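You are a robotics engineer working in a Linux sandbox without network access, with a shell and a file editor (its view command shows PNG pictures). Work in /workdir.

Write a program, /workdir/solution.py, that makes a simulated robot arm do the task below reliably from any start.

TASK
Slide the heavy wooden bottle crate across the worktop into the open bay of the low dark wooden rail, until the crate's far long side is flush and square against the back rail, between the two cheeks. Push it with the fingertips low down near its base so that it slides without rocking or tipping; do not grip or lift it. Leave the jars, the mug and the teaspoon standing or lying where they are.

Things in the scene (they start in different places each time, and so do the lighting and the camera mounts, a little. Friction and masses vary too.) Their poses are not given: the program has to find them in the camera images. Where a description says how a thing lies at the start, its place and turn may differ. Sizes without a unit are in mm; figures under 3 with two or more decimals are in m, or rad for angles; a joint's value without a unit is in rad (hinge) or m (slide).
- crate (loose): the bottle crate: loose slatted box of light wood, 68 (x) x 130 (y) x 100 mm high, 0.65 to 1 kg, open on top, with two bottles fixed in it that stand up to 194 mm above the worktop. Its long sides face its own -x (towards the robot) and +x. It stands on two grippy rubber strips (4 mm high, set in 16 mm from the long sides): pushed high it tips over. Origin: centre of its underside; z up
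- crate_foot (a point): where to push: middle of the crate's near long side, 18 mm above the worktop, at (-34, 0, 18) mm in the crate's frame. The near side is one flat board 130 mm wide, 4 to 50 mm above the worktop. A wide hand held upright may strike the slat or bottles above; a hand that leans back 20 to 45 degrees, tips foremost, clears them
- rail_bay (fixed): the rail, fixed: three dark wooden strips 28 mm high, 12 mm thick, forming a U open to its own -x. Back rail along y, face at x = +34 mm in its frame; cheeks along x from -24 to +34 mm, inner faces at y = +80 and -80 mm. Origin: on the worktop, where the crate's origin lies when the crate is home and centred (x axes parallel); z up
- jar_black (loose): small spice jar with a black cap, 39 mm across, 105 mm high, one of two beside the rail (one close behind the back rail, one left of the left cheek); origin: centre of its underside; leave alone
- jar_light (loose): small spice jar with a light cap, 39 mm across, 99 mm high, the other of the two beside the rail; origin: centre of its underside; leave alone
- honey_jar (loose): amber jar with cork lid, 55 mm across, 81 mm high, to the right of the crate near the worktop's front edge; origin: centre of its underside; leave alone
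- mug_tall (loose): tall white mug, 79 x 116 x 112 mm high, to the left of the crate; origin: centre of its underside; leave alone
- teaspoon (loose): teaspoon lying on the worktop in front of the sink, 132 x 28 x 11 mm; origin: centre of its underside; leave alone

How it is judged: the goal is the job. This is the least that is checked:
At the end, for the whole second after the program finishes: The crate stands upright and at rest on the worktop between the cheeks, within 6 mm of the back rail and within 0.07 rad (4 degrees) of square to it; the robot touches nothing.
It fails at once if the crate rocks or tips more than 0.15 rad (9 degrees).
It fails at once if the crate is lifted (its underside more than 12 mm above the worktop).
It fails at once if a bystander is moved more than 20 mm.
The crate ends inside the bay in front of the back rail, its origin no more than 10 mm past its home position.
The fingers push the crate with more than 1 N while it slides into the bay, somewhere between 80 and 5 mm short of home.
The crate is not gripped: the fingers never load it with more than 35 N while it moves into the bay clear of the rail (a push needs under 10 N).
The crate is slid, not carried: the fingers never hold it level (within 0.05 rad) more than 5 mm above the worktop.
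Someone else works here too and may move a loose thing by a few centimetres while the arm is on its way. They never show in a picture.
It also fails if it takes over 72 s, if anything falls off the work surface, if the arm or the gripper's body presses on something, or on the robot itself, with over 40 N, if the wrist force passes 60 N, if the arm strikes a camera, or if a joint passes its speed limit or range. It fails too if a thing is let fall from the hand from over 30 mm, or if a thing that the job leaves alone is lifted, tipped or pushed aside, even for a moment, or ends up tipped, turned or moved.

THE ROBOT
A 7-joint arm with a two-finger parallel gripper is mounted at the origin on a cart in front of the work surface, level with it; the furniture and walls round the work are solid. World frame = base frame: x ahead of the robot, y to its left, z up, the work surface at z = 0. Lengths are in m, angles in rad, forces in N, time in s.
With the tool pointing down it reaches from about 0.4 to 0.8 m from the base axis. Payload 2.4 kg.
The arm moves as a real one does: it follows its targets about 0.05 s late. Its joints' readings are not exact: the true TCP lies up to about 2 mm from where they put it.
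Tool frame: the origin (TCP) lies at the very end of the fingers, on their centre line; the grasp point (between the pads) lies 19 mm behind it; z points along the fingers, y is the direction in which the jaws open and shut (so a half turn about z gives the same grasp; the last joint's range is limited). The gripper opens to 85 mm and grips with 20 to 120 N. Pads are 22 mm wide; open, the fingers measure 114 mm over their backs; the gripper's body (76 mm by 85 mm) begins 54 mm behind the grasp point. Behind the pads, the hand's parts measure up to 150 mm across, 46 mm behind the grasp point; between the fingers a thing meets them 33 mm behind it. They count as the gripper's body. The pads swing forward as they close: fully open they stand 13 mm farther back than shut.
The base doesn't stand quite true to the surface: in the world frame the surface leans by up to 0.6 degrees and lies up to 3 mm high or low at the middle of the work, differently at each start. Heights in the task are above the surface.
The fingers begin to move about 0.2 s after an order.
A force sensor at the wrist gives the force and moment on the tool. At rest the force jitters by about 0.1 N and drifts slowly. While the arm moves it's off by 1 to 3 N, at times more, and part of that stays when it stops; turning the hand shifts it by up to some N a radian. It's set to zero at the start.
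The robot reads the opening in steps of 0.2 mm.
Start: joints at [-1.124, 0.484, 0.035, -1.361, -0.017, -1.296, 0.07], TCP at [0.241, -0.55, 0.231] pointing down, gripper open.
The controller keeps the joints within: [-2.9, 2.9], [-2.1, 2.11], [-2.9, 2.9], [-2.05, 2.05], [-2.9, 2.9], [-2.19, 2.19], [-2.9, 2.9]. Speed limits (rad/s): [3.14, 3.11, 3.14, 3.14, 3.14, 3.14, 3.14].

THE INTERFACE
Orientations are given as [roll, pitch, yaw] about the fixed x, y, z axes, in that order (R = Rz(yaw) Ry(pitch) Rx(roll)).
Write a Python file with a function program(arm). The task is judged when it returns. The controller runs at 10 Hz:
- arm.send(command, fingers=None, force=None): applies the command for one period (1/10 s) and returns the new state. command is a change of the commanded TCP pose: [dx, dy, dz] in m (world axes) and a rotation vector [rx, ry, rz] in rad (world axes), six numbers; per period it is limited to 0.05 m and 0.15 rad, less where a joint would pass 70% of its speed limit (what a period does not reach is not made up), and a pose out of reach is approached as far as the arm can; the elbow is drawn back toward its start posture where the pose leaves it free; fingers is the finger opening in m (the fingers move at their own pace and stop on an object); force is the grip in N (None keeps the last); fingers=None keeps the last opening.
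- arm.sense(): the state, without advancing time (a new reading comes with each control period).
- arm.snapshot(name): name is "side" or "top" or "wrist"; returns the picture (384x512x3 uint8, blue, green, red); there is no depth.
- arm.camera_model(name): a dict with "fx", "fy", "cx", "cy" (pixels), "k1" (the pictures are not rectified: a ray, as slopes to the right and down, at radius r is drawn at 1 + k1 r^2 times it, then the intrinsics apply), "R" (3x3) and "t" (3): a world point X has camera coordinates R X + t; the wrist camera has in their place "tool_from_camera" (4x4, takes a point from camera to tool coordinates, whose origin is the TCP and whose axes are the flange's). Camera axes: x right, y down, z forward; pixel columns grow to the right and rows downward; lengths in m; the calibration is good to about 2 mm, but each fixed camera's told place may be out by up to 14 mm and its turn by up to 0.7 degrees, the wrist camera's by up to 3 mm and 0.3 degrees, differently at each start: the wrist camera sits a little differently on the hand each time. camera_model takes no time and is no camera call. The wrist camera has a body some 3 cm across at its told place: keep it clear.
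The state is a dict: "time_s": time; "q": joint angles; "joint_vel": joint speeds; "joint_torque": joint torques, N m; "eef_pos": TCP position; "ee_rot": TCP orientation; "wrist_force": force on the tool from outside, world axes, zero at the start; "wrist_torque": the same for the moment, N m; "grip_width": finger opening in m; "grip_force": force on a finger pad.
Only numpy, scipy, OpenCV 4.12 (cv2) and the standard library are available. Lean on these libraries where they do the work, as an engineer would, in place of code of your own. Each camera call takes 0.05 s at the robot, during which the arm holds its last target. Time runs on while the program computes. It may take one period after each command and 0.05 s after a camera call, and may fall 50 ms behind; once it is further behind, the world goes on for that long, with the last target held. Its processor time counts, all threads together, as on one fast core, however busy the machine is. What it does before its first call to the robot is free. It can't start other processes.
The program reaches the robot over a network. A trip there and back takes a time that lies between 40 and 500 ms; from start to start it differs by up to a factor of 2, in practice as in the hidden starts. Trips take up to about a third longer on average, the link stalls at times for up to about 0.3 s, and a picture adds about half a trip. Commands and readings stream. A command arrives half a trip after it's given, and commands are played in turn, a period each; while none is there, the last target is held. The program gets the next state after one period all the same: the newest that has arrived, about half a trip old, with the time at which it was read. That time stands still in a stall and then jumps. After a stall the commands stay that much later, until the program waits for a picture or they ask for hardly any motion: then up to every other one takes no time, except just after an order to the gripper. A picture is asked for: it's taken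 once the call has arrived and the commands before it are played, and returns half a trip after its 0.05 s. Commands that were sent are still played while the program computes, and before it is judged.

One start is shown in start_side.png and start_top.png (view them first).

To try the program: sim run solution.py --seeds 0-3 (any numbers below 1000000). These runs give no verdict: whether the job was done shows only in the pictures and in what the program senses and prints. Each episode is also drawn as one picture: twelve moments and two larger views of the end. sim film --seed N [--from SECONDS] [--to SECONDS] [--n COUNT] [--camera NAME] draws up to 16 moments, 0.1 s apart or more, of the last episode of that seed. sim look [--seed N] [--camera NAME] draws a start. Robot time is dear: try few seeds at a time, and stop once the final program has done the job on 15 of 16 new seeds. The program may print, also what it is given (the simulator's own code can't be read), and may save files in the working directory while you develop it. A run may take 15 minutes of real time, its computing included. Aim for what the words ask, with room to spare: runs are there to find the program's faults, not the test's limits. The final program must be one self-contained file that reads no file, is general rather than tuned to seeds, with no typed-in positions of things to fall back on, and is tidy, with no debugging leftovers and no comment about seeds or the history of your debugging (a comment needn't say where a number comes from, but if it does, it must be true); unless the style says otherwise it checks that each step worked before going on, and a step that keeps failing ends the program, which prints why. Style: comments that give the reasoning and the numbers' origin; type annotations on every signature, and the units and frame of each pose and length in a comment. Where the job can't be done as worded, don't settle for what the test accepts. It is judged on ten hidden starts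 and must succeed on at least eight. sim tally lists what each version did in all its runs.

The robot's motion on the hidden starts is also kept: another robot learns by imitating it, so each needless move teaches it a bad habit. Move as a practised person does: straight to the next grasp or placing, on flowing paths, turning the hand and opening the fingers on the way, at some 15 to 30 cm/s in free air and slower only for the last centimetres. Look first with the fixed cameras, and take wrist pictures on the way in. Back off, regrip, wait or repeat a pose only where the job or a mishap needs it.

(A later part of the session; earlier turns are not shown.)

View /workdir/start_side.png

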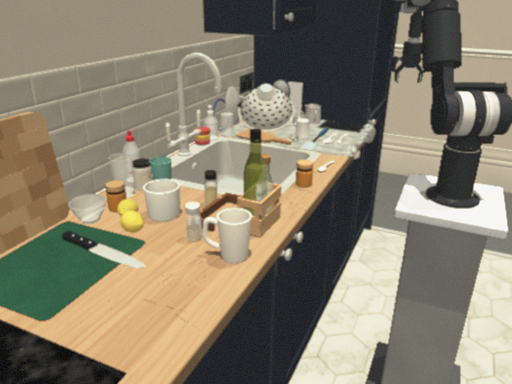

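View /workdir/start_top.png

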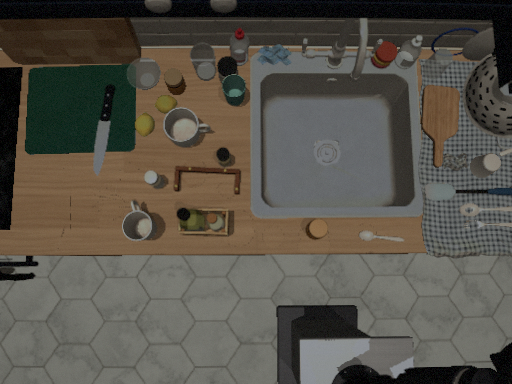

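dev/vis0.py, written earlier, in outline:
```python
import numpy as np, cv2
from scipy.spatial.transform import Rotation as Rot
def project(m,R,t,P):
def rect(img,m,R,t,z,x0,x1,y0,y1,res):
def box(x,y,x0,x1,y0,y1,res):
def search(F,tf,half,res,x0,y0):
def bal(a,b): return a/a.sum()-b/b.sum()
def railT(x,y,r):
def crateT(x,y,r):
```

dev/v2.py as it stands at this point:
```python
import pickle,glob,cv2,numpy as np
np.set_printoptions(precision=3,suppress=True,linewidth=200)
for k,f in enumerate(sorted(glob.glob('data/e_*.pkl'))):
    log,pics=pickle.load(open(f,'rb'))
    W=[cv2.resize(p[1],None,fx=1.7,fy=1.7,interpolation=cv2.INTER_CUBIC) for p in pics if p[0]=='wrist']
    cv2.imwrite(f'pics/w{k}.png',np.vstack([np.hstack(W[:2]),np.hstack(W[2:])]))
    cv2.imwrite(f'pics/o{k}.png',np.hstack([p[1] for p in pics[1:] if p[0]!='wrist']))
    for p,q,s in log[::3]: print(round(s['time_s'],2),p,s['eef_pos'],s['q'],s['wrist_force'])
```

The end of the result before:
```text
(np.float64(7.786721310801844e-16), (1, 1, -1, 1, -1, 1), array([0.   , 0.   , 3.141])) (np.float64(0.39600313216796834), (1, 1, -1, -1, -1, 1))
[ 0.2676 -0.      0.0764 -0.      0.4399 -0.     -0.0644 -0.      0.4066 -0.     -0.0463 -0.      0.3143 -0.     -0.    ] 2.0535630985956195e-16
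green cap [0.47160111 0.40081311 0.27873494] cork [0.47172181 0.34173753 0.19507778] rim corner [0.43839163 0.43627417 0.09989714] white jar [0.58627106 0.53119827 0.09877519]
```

```bash
cd /workdir; cat > dev/scr.py <<'E'
import sys;sys.path.insert(0,'dev')
from vis0 import *
import pickle,glob
out=[]
for f in sorted(glob.glob('data/e_*.pkl')):
    log,pics=pickle.load(open(f,'rb'))
    r,c=top(pics[0][1],pics[0][2])
    n,im,m,s=pics[1]
    T=np.eye(4);T[:3,:3]=Rot.from_euler('xyz',s['ee_rot']).as_matrix();T[:3,3]=s['eef_pos'];Ti=np.linalg.inv(T@m['tool_from_camera'])
    R,t=Ti[:3,:3],Ti[:3,3]
    L=np.log(im.astype(np.float32)+8)
    a=(r[1]-.16,r[1]+.16,r[2]-.16,r[2]+.16)
    w=search(rect(L[...,2]-L[...,1],m,R,t,.028,*a,.0025),railT,.115,.0025,a[0],a[2]);print(r,w)
    Rz=Rot.from_euler('z',w[3]).as_matrix()
    o=rect(im,m,R@Rz,R@[w[1],w[2],0]+t,.028,-.04,.06,-.11,.11,.0002)[::-1,::-1].copy()
    o=np.clip(o*1.6,0,255).astype(np.uint8);out.append(o)
cv2.imwrite('pics/r.png',np.vstack(out))
E
python3 dev/scr.py; for s in $(seq 10 33); do sim look --seed $s --camera top | sed 's/picture: //' | xargs -I{} mv {} data/top_$s.png; done
python3 - <<'E'
import cv2,numpy as np
T=[cv2.imread(f'/workdir/data/top_{s}.png') for s in range(10,34)];print(T[0].shape)
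T=[cv2.resize(t[130:265,95:275],None,fx=1.8,fy=1.8,interpolation=cv2.INTER_CUBIC) for t in T]
cv2.imwrite('/workdir/pics/many.png',np.vstack([np.hstack(T[i:i+6]) for i in range(0,24,6)]))
E
```

View /workdir/pics/r.png

View /workdir/pics/many.png

```text
(0.1664331555366516, 0.585, 0.4275, np.float64(0.10471975511965978)) (0.16787031292915344, 0.5724999999999999, 0.42499999999999993, np.float64(0.10471975511965978))
(0.17387655377388, 0.54, 0.47750000000000004, np.float64(0.2617993877991494)) (0.11532117426395416, 0.55, 0.46, np.float64(0.2617993877991494))
(384, 512, 3)
```

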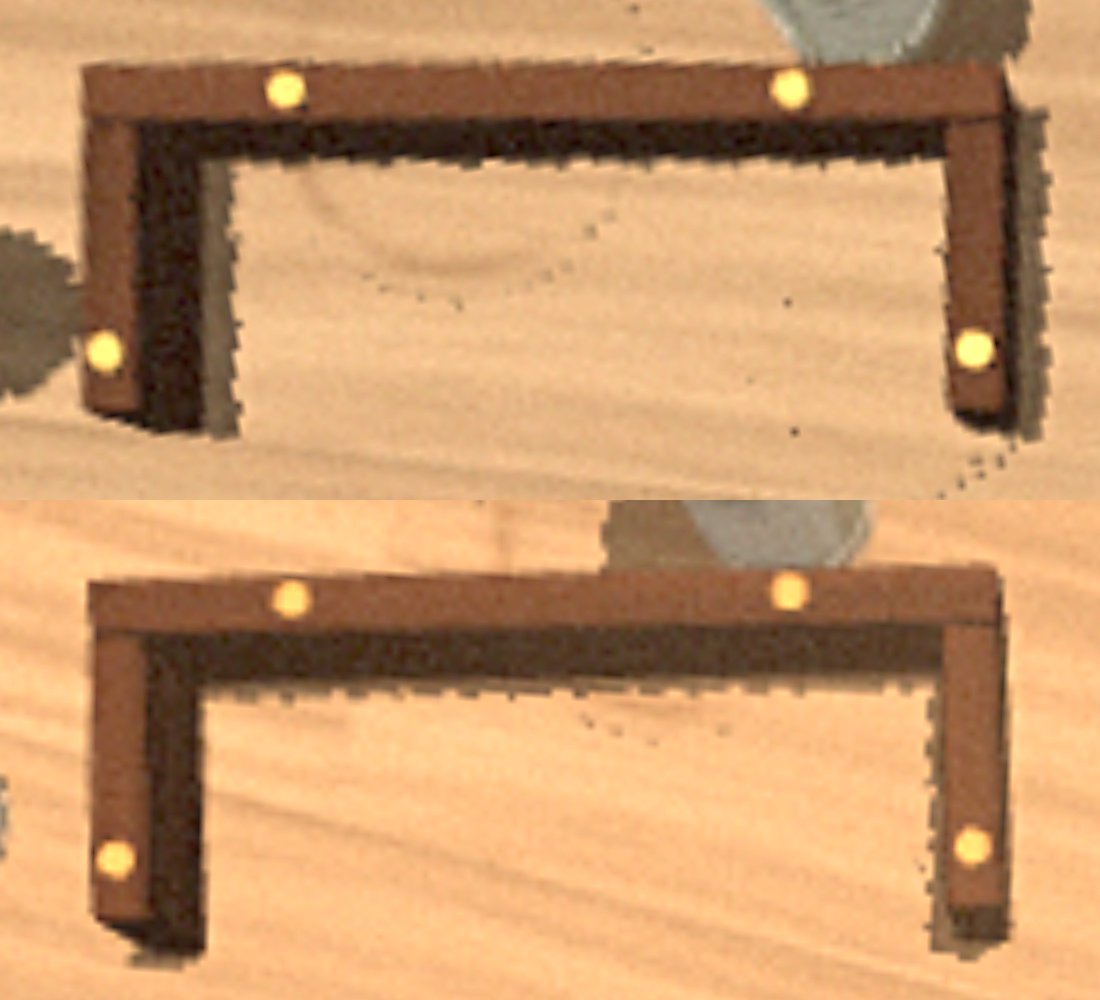

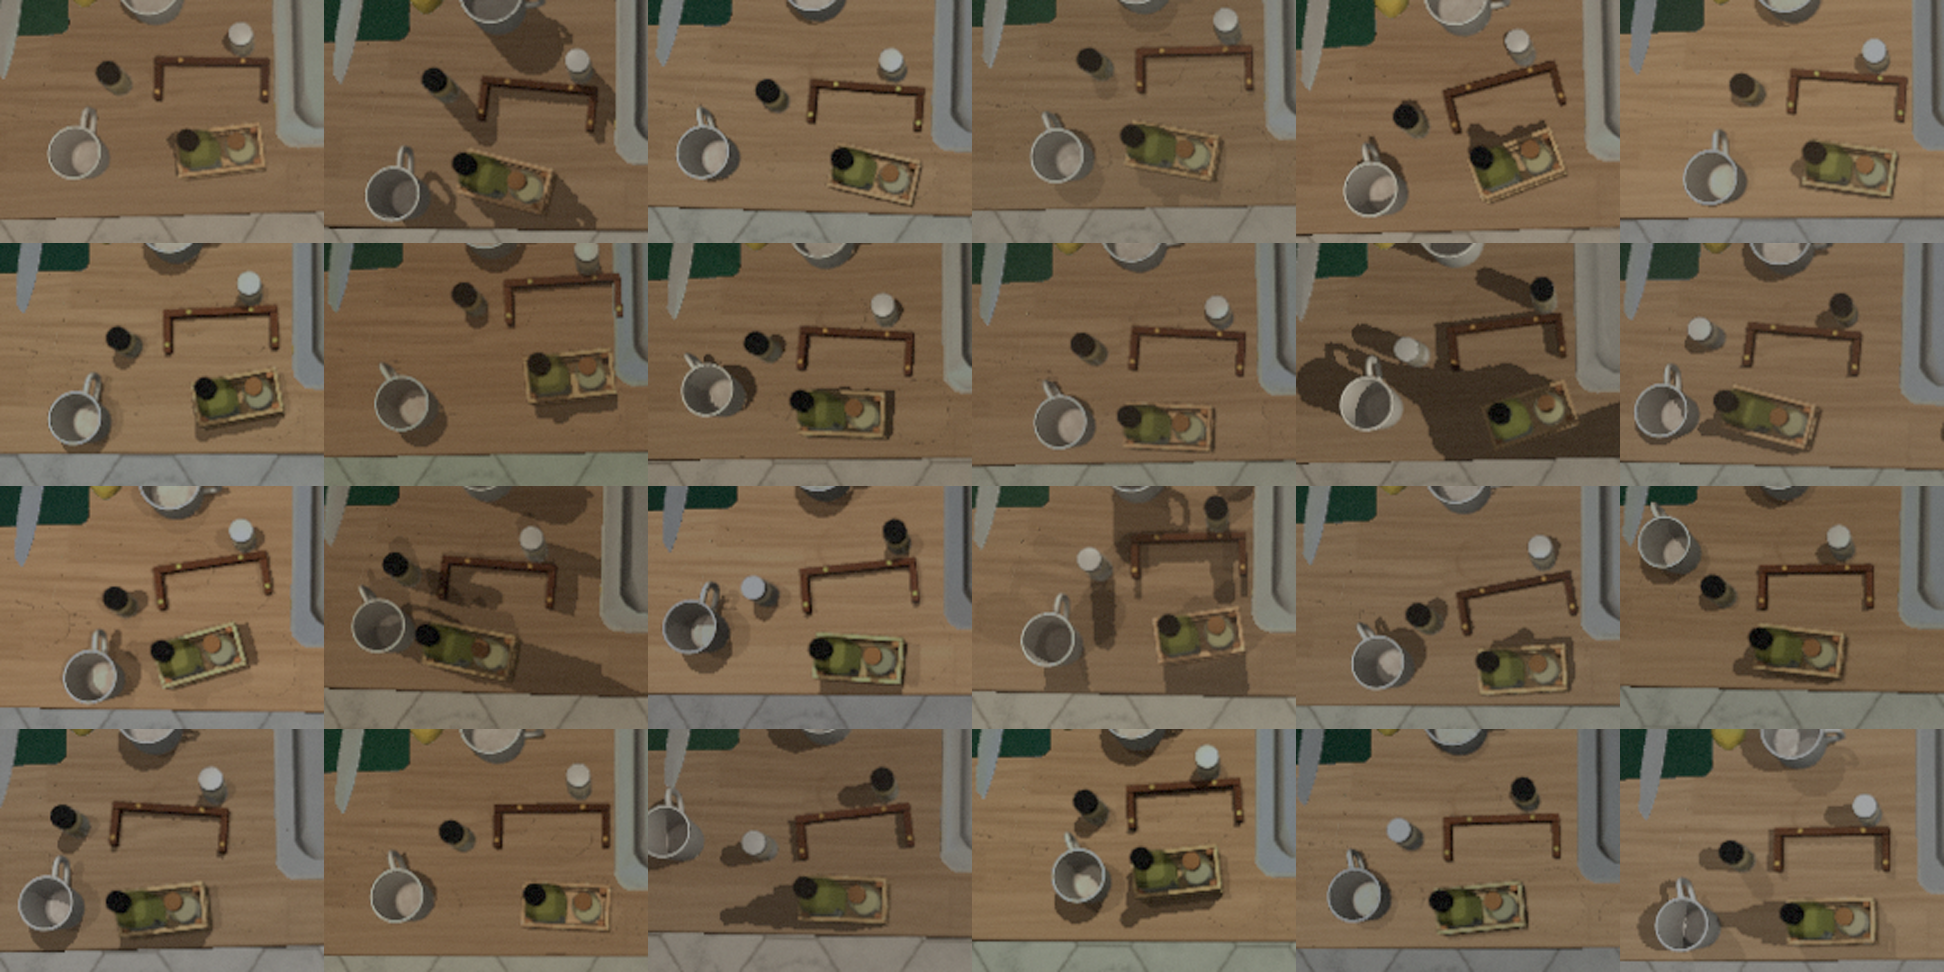

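```bash
cd /workdir; cat > dev/perc.py <<'E'
from __future__ import annotations
from dataclasses import dataclass
from typing import Any, Callable
import cv2
import numpy as np
from scipy.ndimage import map_coordinates
from scipy.optimize import least_squares, minimize
from scipy.spatial.transform import Rotation
Array = np.ndarray
cv2.setNumThreads(1)
class Failure(Exception): pass
CRATE_X, CRATE_Y, CRATE_H = 0.034, 0.065, 0.100
RAIL_H=0.028
SCREWS = np.array([[0.040, 0.050], [0.040, -0.050], [-0.012, 0.086], [-0.012, -0.086]])
RIM=0.005

def place(pose, pts):
    c, s = np.cos(pose[..., 2]), np.sin(pose[..., 2])
    x, y = pts[..., 0], pts[..., 1]
    return np.stack([pose[..., 0] + c * x - s * y, pose[..., 1] + s * x + c * y], -1)

class View:
    def __init__(self,image,model,R,t):
        self.m,self.R,self.t=model,R,t
        b,g,r=cv2.split(np.log(image.astype(np.float32)+8))
        self.light=(g+r)/2; self.red=r-g; self.green=2*g-r-b; self.warm=r-b
    def pixels(self,xy,z):
        c=xy@self.R[:,:2].T+self.R[:,2]*z+self.t
        s=c[...,:2]/c[...,2:]; m=self.m
        s=s*(1+m['k1']*(s*s).sum(-1,keepdims=True))
        return s*[m['fx'],m['fy']]+[m['cx'],m['cy']]
    def sample(self,ch,xy,z):
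        uv=self.pixels(xy,z).astype(np.float32)
        return cv2.remap(ch,uv,None,cv2.INTER_CUBIC,borderMode=cv2.BORDER_REPLICATE)
def grid(hx,hy,step):
    ax=[np.arange(-round(h/step),round(h/step)+1)*step for h in (hx,hy)]
    return np.stack(np.meshgrid(*ax,indexing='ij'),-1)
CELL=.0025
def box(p,x0,x1,hy):
    inside=np.stack([np.minimum(p[...,0]-x0,x1-p[...,0]),hy-abs(p[...,1])])
    return np.clip(inside/CELL+.5,0,1).prod(0)
def contrast(a,b): return a/a.sum()-b/b.sum()
def rail_template():
    p=grid(.06,.105,CELL)
    U=lambda e:box(p,-.024-e,.046+e,.092+e)-box(p,-.024-e,.034-e,.08-e)
    t=contrast(U(0),U(.012)-U(.004))
    return np.dstack([t,-.3*t]).astype(np.float32)
def crate_template():
    p=grid(.055,.085,CELL)
    B=lambda e:box(p,-CRATE_X-e,CRATE_X+e,CRATE_Y+e)
    rim=B(0)-B(-RIM)
    return np.dstack([contrast(rim,B(.007)-B(.002)+B(-.007)-B(-.012)),.5*contrast(B(-RIM),B(.02)-B(.008))]).astype(np.float32)
def search(view,chs,z,templ,centre,reach,yaws):
    half=(np.array(templ.shape[:2])-1)/2*CELL
    pts=grid(*(half+reach),CELL); off=grid(reach,reach,CELL); img=cv2.merge(chs); best=(-np.inf,None)
    for a in yaws:
        f=np.r_[centre,a]
        r=cv2.matchTemplate(view.sample(img,place(f,pts),z),templ,cv2.TM_CCORR)
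        i=np.unravel_index(r.argmax(),r.shape)
        if r[i]>best[0]: best=(r[i],np.r_[place(f,off[i]),a])
    return best
def screws(view,pose,free):
    step=.0005; p=grid(.014,.014,step); seen=[];sc=[]
    for s in SCREWS:
        xy=place(pose,p+s); patch=view.sample(view.light,xy,RAIL_H)
        blob=cv2.GaussianBlur(patch,(0,0),.002/step)
        # darkest surround: morphological top-hat
        k=cv2.getStructuringElement(cv2.MORPH_ELLIPSE,(25,25))
        yy=np.hypot(p[...,0],p[...,1])
        d=int(.008/step); ax=0 if abs(s[1])>.08 else 1
        e=int(.0045/step)
        along=np.maximum(np.roll(blob,d,ax),np.roll(blob,-d,ax))
        score=blob-along
        score[yy>.006]=-9
        peak=score.max(); w=np.clip(score-.5*peak,0,None)
        seen.append(view.pixels((xy*w[...,None]).sum((0,1))/max(w.sum(),1e-9),RAIL_H)); sc.append(peak)
    seen=np.array(seen)
    f=lambda v:(view.pixels(place(v[:3],SCREWS),RAIL_H+v[3]*free)-seen).ravel()
    r=least_squares(f,np.r_[pose,0],x_scale=[.001,.001,.01,.001])
    return r.x,np.abs(r.fun).max(),np.array(sc)
def rim(view,pose,z=CRATE_H):
    ys=np.linspace(-.06,.06,41);xs=np.linspace(-.029,.029,20)
    mid=np.vstack([np.c_[np.full_like(ys,s*(CRATE_X-RIM/2)),ys] for s in(-1,1)]+[np.c_[xs,np.full_like(xs,s*(CRATE_Y-RIM/2))] for s in(-1,1)])
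    nrm=np.repeat([[-1,0],[1,0],[0,-1],[0,1]],[41,41,20,20],0)
    pts=mid+np.array([0,-.005,.005])[:,None,None]*nrm
    def sc(v):
        on,inn,out=view.sample(view.light,place(pose+v*[.001,.001,.02],pts),z)
        return -np.tanh((on-np.maximum(inn,out)*.5-(inn+out)*.25)/.4).mean()
    r=minimize(sc,np.zeros(3),method='Nelder-Mead',options=dict(initial_simplex=np.vstack([np.zeros(3),1.5*np.eye(3)]),xatol=.1,fatol=1e-3))
    return pose+r.x*[.001,.001,.02],-r.fun
RT,CT=rail_template(),crate_template()
def top(img,m):
    v=View(img,m,m['R'],m['t'])
    s,r=search(v,[v.red,v.light],RAIL_H,RT,[.58,.42],.15,np.radians(np.arange(-30,31,3)))
    r4,res,sc=screws(v,r,0)
    r=r4[:3]
    s2,c=search(v,[v.light,v.green],CRATE_H,CT,place(r,np.array([-.09,0])),.11,r[2]+np.radians(np.arange(-36,37,3)))
    c2,s3=rim(v,c)
    return v,r,c2,(s,res,sc,s2,s3,(c2-c)*1000)
def rel(a,b):
    return np.r_[place(np.r_[0,0,-a[2]],b[:2]-a[:2]),b[2]-a[2]]
if __name__=='__main__':
    import pickle,glob,time
    np.set_printoptions(precision=3,suppress=True,linewidth=200)
    m=pickle.load(open('data/p_292820.pkl','rb'))['top_m'];O=[]
    for f in sorted(glob.glob('data/top_*.png')):
        im=cv2.imread(f);t=time.time();v,r,c,d=top(im,m);print(f[9:-4],r,rel(r,c),'%.2f %.2f'%d[:2],d[2],'%.2f %.2f'%d[3:5],d[5].round(1),'%.2f'%(time.time()-t))
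        o=v.sample(im,place(c,grid(.055,.08,.0005)),CRATE_H)[::-1,::-1]; o=np.clip(o*(110/o.mean()),0,255).astype(np.uint8)
        cv2.rectangle(o,(160-130,110-68),(160+130,110+68),(255,0,0),1);O.append(o)
    cv2.imwrite('pics/many.png',np.vstack([np.hstack(O[i:i+6]) for i in range(0,len(O),6)]))
    for f in sorted(glob.glob('data/e_*.pkl')):
        log,pics=pickle.load(open(f,'rb'));v,r,c,d=top(*pics[0][1:3]);print(r,c,d)
        n,im,m,s=pics[1]
        T=np.eye(4);T[:3,:3]=Rotation.from_euler('xyz',s['ee_rot']).as_matrix();T[:3,3]=s['eef_pos'];Ti=np.linalg.inv(T@m['tool_from_camera'])
        v=View(im,m,Ti[:3,:3],Ti[:3,3]);s,w=search(v,[v.red,v.light],RAIL_H,RT,r[:2],.045,r[2]+np.radians([-2,0,2]));print(s,w,screws(v,w,1))
E
python3 dev/perc.py
```

View /workdir/pics/many.png

```text
10 [ 0.606  0.429 -0.011] [-0.108 -0.022  0.12 ] 0.29 0.52 [0.547 0.56  0.563 0.647] 0.25 0.37 [ 0.1  0.1 15.3] 0.46
11 [ 0.567  0.427 -0.104] [-0.119  0.027 -0.149] 0.31 0.23 [0.54  0.586 0.409 0.462] 0.35 0.42 [-0.3 -0.3  7.8] 0.45
12 [ 0.564  0.419 -0.084] [-0.099 -0.027 -0.138] 0.34 0.42 [0.643 0.61  0.692 0.645] 0.36 0.49 [ -1.2  -0.6 -33.7] 0.44
13 [0.622 0.412 0.02 ] [-0.125  0.028 -0.207] 0.26 0.37 [0.427 0.313 0.5   0.489] 0.31 0.46 [0.2 0.3 2.4] 0.43
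14 [0.578 0.431 0.266] [-0.104  0.004  0.08 ] 0.34 0.16 [0.559 0.588 0.549 0.638] 0.36 0.57 [  1.4   0.7 -25. ] 0.44
15 [ 0.581  0.406 -0.078] [-0.108 -0.02  -0.075] 0.27 0.25 [0.497 0.481 0.433 0.434] 0.30 0.51 [ -1.7  -1.1 -22.5] 0.44
16 [0.594 0.414 0.045] [-0.103 -0.027  0.117] 0.34 0.41 [0.451 0.402 0.412 0.472] 0.40 0.44 [-1.  -0.3 12.3] 0.44
17 [0.644 0.385 0.068] [-0.121 -0.006  0.042] 0.27 0.55 [0.499 0.279 0.341 0.448] 0.32 0.50 [-1.2 -0.7 41.5] 0.44
18 [ 0.56   0.436 -0.06 ] [-0.093  0.008  0.007] 0.35 0.51 [0.577 0.565 0.51  0.494] 0.35 0.41 [-0.4  0.1  7.3] 0.44
19 [ 0.56   0.424 -0.059] [-0.113  0.014  0.011] 0.30 0.50 [0.496 0.588 0.488 0.537] 0.29 0.45 [-0.5 -0.6 11. ] 0.43
20 [0.575 0.43  0.117] [-0.114 -0.029  0.172] 0.27 0.17 [0.58  0.595 0.503 0.596] 0.27 0.35 [-1.1 -0.6 15.3] 0.44
21 [ 0.564  0.476 -0.095] [-0.104  0.029 -0.146] 0.24 0.39 [0.463 0.487 0.551 0.538] 0.36 0.48 [-0.2  1.3 11.2] 0.44
22 [0.582 0.426 0.148] [-0.109  0.031  0.128] 0.34 0.58 [0.578 0.543 0.507 0.525] 0.37 0.41 [-0.7 -0.3 23.2] 0.43
23 [ 0.579  0.491 -0.087] [-0.104  0.019 -0.125] 0.33 0.27 [0.549 0.614 0.267 0.56 ] 0.40 0.53 [ -0.9   0.6 -20.2] 0.44
24 [0.574 0.429 0.101] [-0.11   0.005 -0.172] 0.35 0.07 [0.502 0.544 0.532 0.483] 0.47 0.56 [ -0.2  -0.8 -14.5] 0.44
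25 [0.622 0.421 0.018] [-0.123 -0.02   0.117] 0.21 0.25 [0.319 0.457 0.552 0.476] 0.34 0.50 [-0.   0.6 12.8] 0.43
26 [0.546 0.413 0.192] [-0.098  0.005 -0.142] 0.33 0.38 [0.552 0.608 0.576 0.619] 0.37 0.57 [-1.6 -1.  15.2] 0.44
27 [0.572 0.454 0.005] [-0.096  0.017 -0.108] 0.36 0.43 [0.633 0.576 0.479 0.449] 0.49 0.58 [-0.5  1.2 -3.3] 0.43
28 [ 0.577  0.497 -0.066] [-0.123 -0.011  0.168] 0.38 0.08 [0.522 0.566 0.481 0.492] 0.41 0.51 [ 0.6  1.5 11.3] 0.44
29 [0.578 0.404 0.003] [-0.119 -0.027 -0.057] 0.41 0.25 [0.669 0.667 0.612 0.659] 0.36 0.56 [-0.4 -1.4 -4.7] 0.44
30 [0.569 0.436 0.111] [-0.1    0.02  -0.156] 0.30 0.31 [0.436 0.416 0.531 0.503] 0.38 0.50 [-0.4 -1.3  0.8] 0.45
31 [0.612 0.427 0.059] [-0.103  0.011  0.048] 0.37 0.20 [0.515 0.444 0.519 0.115] 0.41 0.52 [ 0.4 -0.4 -4.2] 0.47
32 [0.56  0.438 0.037] [-0.104  0.04   0.05 ] 0.37 0.15 [0.446 0.432 0.413 0.482] 0.38 0.43 [-1.8  0.1 -2.7] 0.48
33 [0.541 0.429 0.005] [-0.105 -0.007  0.016] 0.32 0.31 [0.524 0.517 0.585 0.518] 0.36 0.51 [ 0.1 -1.6 15.9] 0.47
[0.585 0.428 0.104] [0.47  0.416 0.272] (np.float32(0.3544863), np.float64(0.1905747272249414), array([0.557, 0.626, 0.721, 0.645], dtype=float32), np.float32(0.429695), np.float64(0.5333861112594604), array([-0.01 , -0.707, 10.36 ]))
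0.3906666 [0.569 0.421 0.104] (array([0.572, 0.424, 0.109, 0.001]), np.float64(0.343381773728197), array([0.323, 0.446, 0.399, 0.63 ], dtype=float32))
[0.543 0.478 0.271] [0.435 0.442 0.229] (np.float32(0.38588846), np.float64(0.20663650164621572), array([0.603, 0.587, 0.576, 0.455], dtype=float32), np.float32(0.4242371), np.float64(0.5835886597633362), array([-0.488,  0.076, 10.101]))
0.26774862 [0.544 0.455 0.271] (array([0.547, 0.457, 0.277, 0.003]), np.float64(0.957753996573814), array([0.378, 0.257, 0.295, 0.064], dtype=float32))
```

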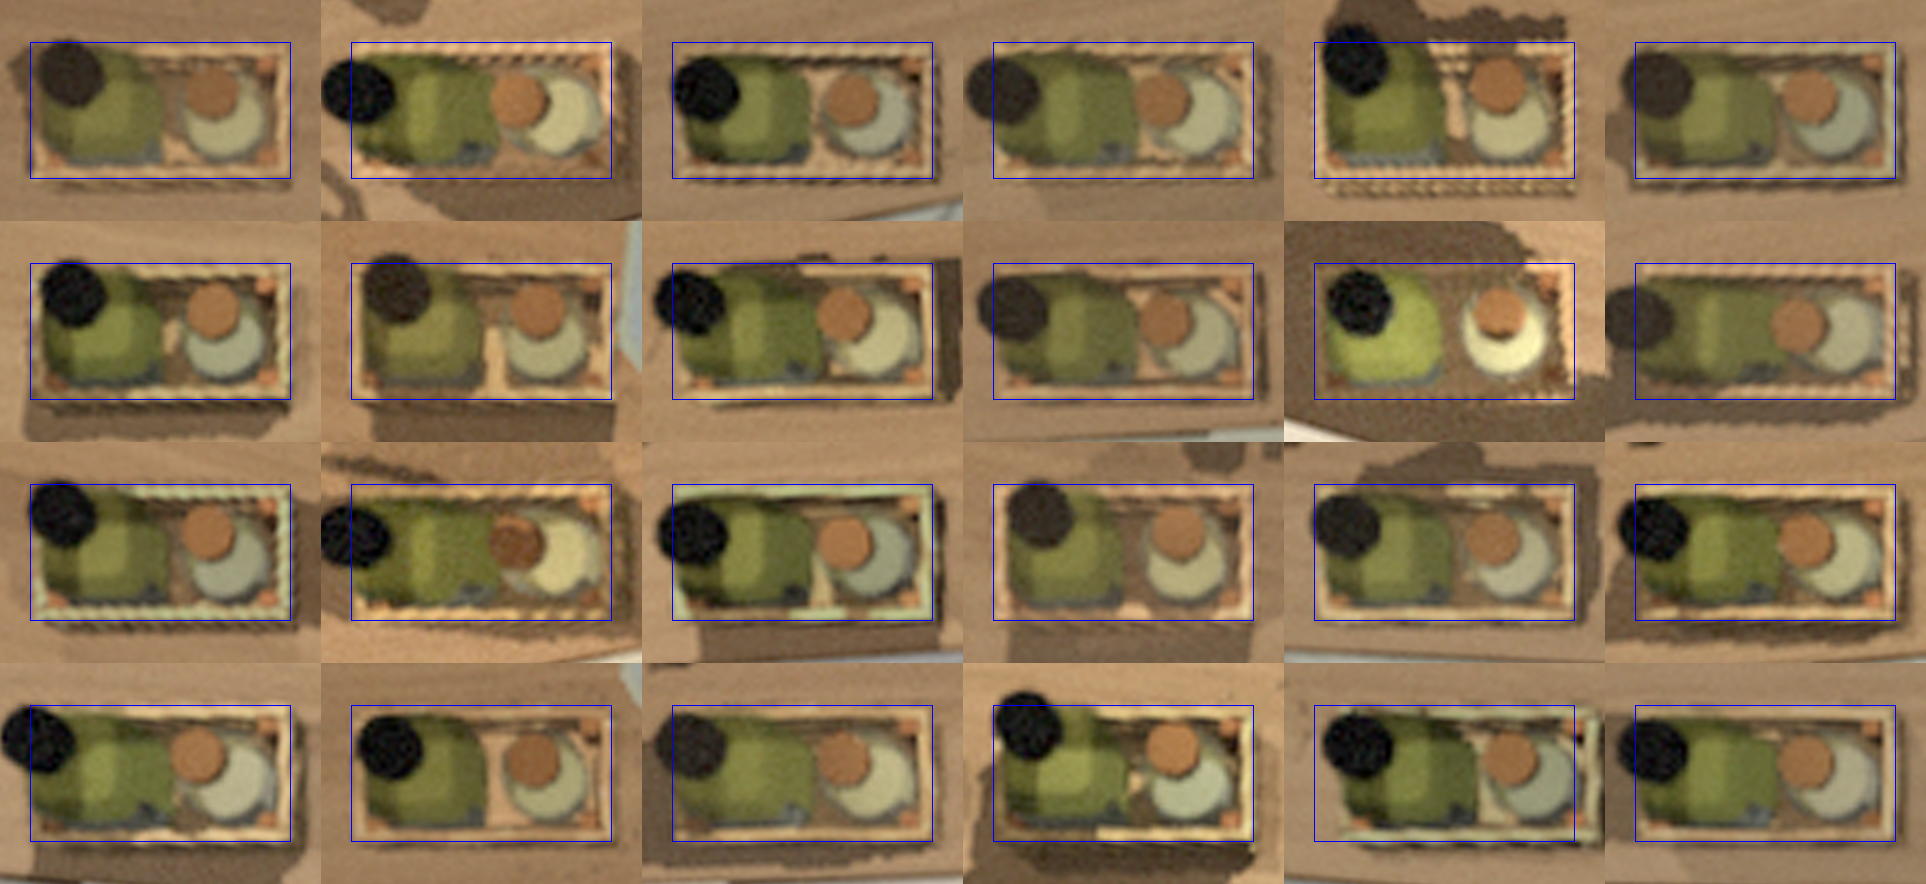

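```bash
cd /workdir; cat > dev/b.py <<'E'
import sys;sys.path.insert(0,'dev')
from perc import *
import pickle,glob
O=[]
for f in sorted(glob.glob('data/p_*.pkl')):
    d=pickle.load(open(f,'rb'));v,r,c,_=top(d['top'],d['top_m']); row=[]
    for z in (.1,.15,.194,.279):
        o=v.sample(d['top'],place(c,grid(.05,.08,.0005)),z)[::-1,::-1]; o=np.clip(o*(110/o.mean()),0,255).astype(np.uint8)
        for y in (100,220): cv2.drawMarker(o,(y,100),(255,255,0),cv2.MARKER_CROSS,60)
        row.append(o)
    O.append(np.hstack(row))
cv2.imwrite('pics/many.png',np.vstack(O))
E
python3 dev/b.py
cat > dev/emu.py <<'E'
import numpy as np
from scipy.spatial.transform import Rotation as Rot
AX=np.array([[0,0,1],[0,1,0],[0,0,1],[0,-1,0],[0,0,1],[0,-1,0],[0,0,1]],float)
OFF=np.array([[0,0,.2676],[0,.0764,0],[0,0,.4399],[0,-.0644,0],[0,0,.4066],[0,-.0463,0],[0,0,.3143]])
Q0=np.array([-1.124,.484,.035,-1.361,-.017,-1.296,.07]);LIM=np.array([2.9,2.1,2.9,2.05,2.9,2.19,2.9])
def fk(q):
    p=np.zeros(3);R=np.eye(3);o=[];a=[]
    for i in range(7):
        p=p+R@OFF[i];o.append(p);a.append(R@AX[i]);R=R@Rot.from_rotvec(AX[i]*q[i]).as_matrix()
    J=np.array([np.r_[np.cross(ai,p-oi),ai] for ai,oi in zip(a,o)]).T
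    return p,Rot.from_matrix(R@np.diag([-1,-1,1.])),J
def step(q,p,R,k=.1):
    q=q.copy();J=fk(q)[2];q+=k*(np.eye(7)-np.linalg.pinv(J)@J)@(Q0-q)
    for it in range(30):
        pp,RR,J=fk(q);e=np.r_[p-pp,(R*RR.inv()).as_rotvec()]
        if np.abs(e).max()<1e-5 and (abs(q)<=LIM).all():break
        dq=J.T@np.linalg.solve(J@J.T+1e-4*np.eye(6),e)
        if q[3]+dq[3]<-2.05:
            J=J.copy();J[:,3]=0;dq=J.T@np.linalg.solve(J@J.T+1e-4*np.eye(6),e)
        q=np.clip(q+dq,-LIM,LIM)
    return q,np.abs(e).max()
if __name__=='__main__':
    import pickle,glob
    np.set_printoptions(precision=3,suppress=True,linewidth=200)
    log=pickle.load(open(sorted(glob.glob('data/e_*.pkl'))[0],'rb'))[0]
    print(fk(log[0][2]['q'])[0],log[0][2]['eef_pos'])
    for k in (.02,.1,.3):
        q=Q0;print(k)
        for i,(p,r,s) in enumerate(log):
            q,e=step(q,s['eef_pos'],Rot.from_euler('xyz',s['ee_rot']),k)
            if i%12==0: print(q,s['q'],'%.4f'%e)
E
python3 dev/emu.py
```

View /workdir/pics/many.png

```text
[ 0.241 -0.55   0.231] [ 0.241 -0.55   0.231]
0.02
[-1.124  0.486  0.035 -1.361 -0.017 -1.296  0.069] [-1.124  0.486  0.035 -1.361 -0.017 -1.297  0.07 ] 0.0000
[-0.895  0.435  0.126 -1.416 -0.057 -1.283  0.15 ] [-0.887  0.437  0.115 -1.413 -0.052 -1.283  0.146] 0.0000
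[-0.367  0.263  0.373 -1.631 -0.144 -1.15   0.355] [-0.282  0.275  0.27  -1.609 -0.118 -1.149  0.33 ] 0.0000
[ 0.017  0.058  0.632 -1.887 -0.212 -0.931  0.553] [ 0.293  0.1    0.333 -1.834 -0.201 -0.931  0.523] 0.0000
[ 0.581  0.083  0.258 -2.035 -0.397 -0.694  0.836] [ 0.646  0.095  0.188 -2.021 -0.389 -0.693  0.828] 0.0000
[ 1.705  0.513 -0.768 -2.05  -0.192 -0.3    0.992] [ 1.711  0.519 -0.776 -2.047 -0.17  -0.301  0.973] 0.0000
[ 1.867  0.888 -0.867 -2.05   0.501 -0.049  0.593] [ 1.867  0.889 -0.87  -2.046  0.53  -0.053  0.565] 0.0000
0.1
[-1.124  0.486  0.035 -1.361 -0.017 -1.296  0.069] [-1.124  0.486  0.035 -1.361 -0.017 -1.297  0.07 ] 0.0000
[-0.895  0.435  0.127 -1.416 -0.057 -1.283  0.15 ] [-0.887  0.437  0.115 -1.413 -0.052 -1.283  0.146] 0.0000
[-0.379  0.261  0.389 -1.634 -0.148 -1.15   0.359] [-0.282  0.275  0.27  -1.609 -0.118 -1.149  0.33 ] 0.0000
[-0.047  0.048  0.701 -1.898 -0.21  -0.93   0.558] [ 0.293  0.1    0.333 -1.834 -0.201 -0.931  0.523] 0.0000
[ 0.504  0.071  0.34  -2.05  -0.403 -0.695  0.846] [ 0.646  0.095  0.188 -2.021 -0.389 -0.693  0.828] 0.0000
[ 1.705  0.513 -0.768 -2.05  -0.192 -0.3    0.992] [ 1.711  0.519 -0.776 -2.047 -0.17  -0.301  0.973] 0.0000
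[ 1.867  0.889 -0.87  -2.046  0.531 -0.053  0.563] [ 1.867  0.889 -0.87  -2.046  0.53  -0.053  0.565] 0.0000
0.3
[-1.124  0.486  0.035 -1.361 -0.017 -1.296  0.069] [-1.124  0.486  0.035 -1.361 -0.017 -1.297  0.07 ] 0.0000
[-0.896  0.434  0.128 -1.416 -0.057 -1.283  0.15 ] [-0.887  0.437  0.115 -1.413 -0.052 -1.283  0.146] 0.0000
[-0.395  0.259  0.408 -1.638 -0.153 -1.15   0.363] [-0.282  0.275  0.27  -1.609 -0.118 -1.149  0.33 ] 0.0000
[-0.098  0.041  0.756 -1.906 -0.208 -0.93   0.561] [ 0.293  0.1    0.333 -1.834 -0.201 -0.931  0.523] 0.0000
[ 0.51   0.072  0.333 -2.049 -0.403 -0.695  0.845] [ 0.646  0.095  0.188 -2.021 -0.389 -0.693  0.828] 0.0000
[ 1.705  0.513 -0.768 -2.05  -0.192 -0.3    0.992] [ 1.711  0.519 -0.776 -2.047 -0.17  -0.301  0.973] 0.0000
[ 1.867  0.889 -0.87  -2.047  0.528 -0.053  0.566] [ 1.867  0.889 -0.87  -2.046  0.53  -0.053  0.565] 0.0000
```

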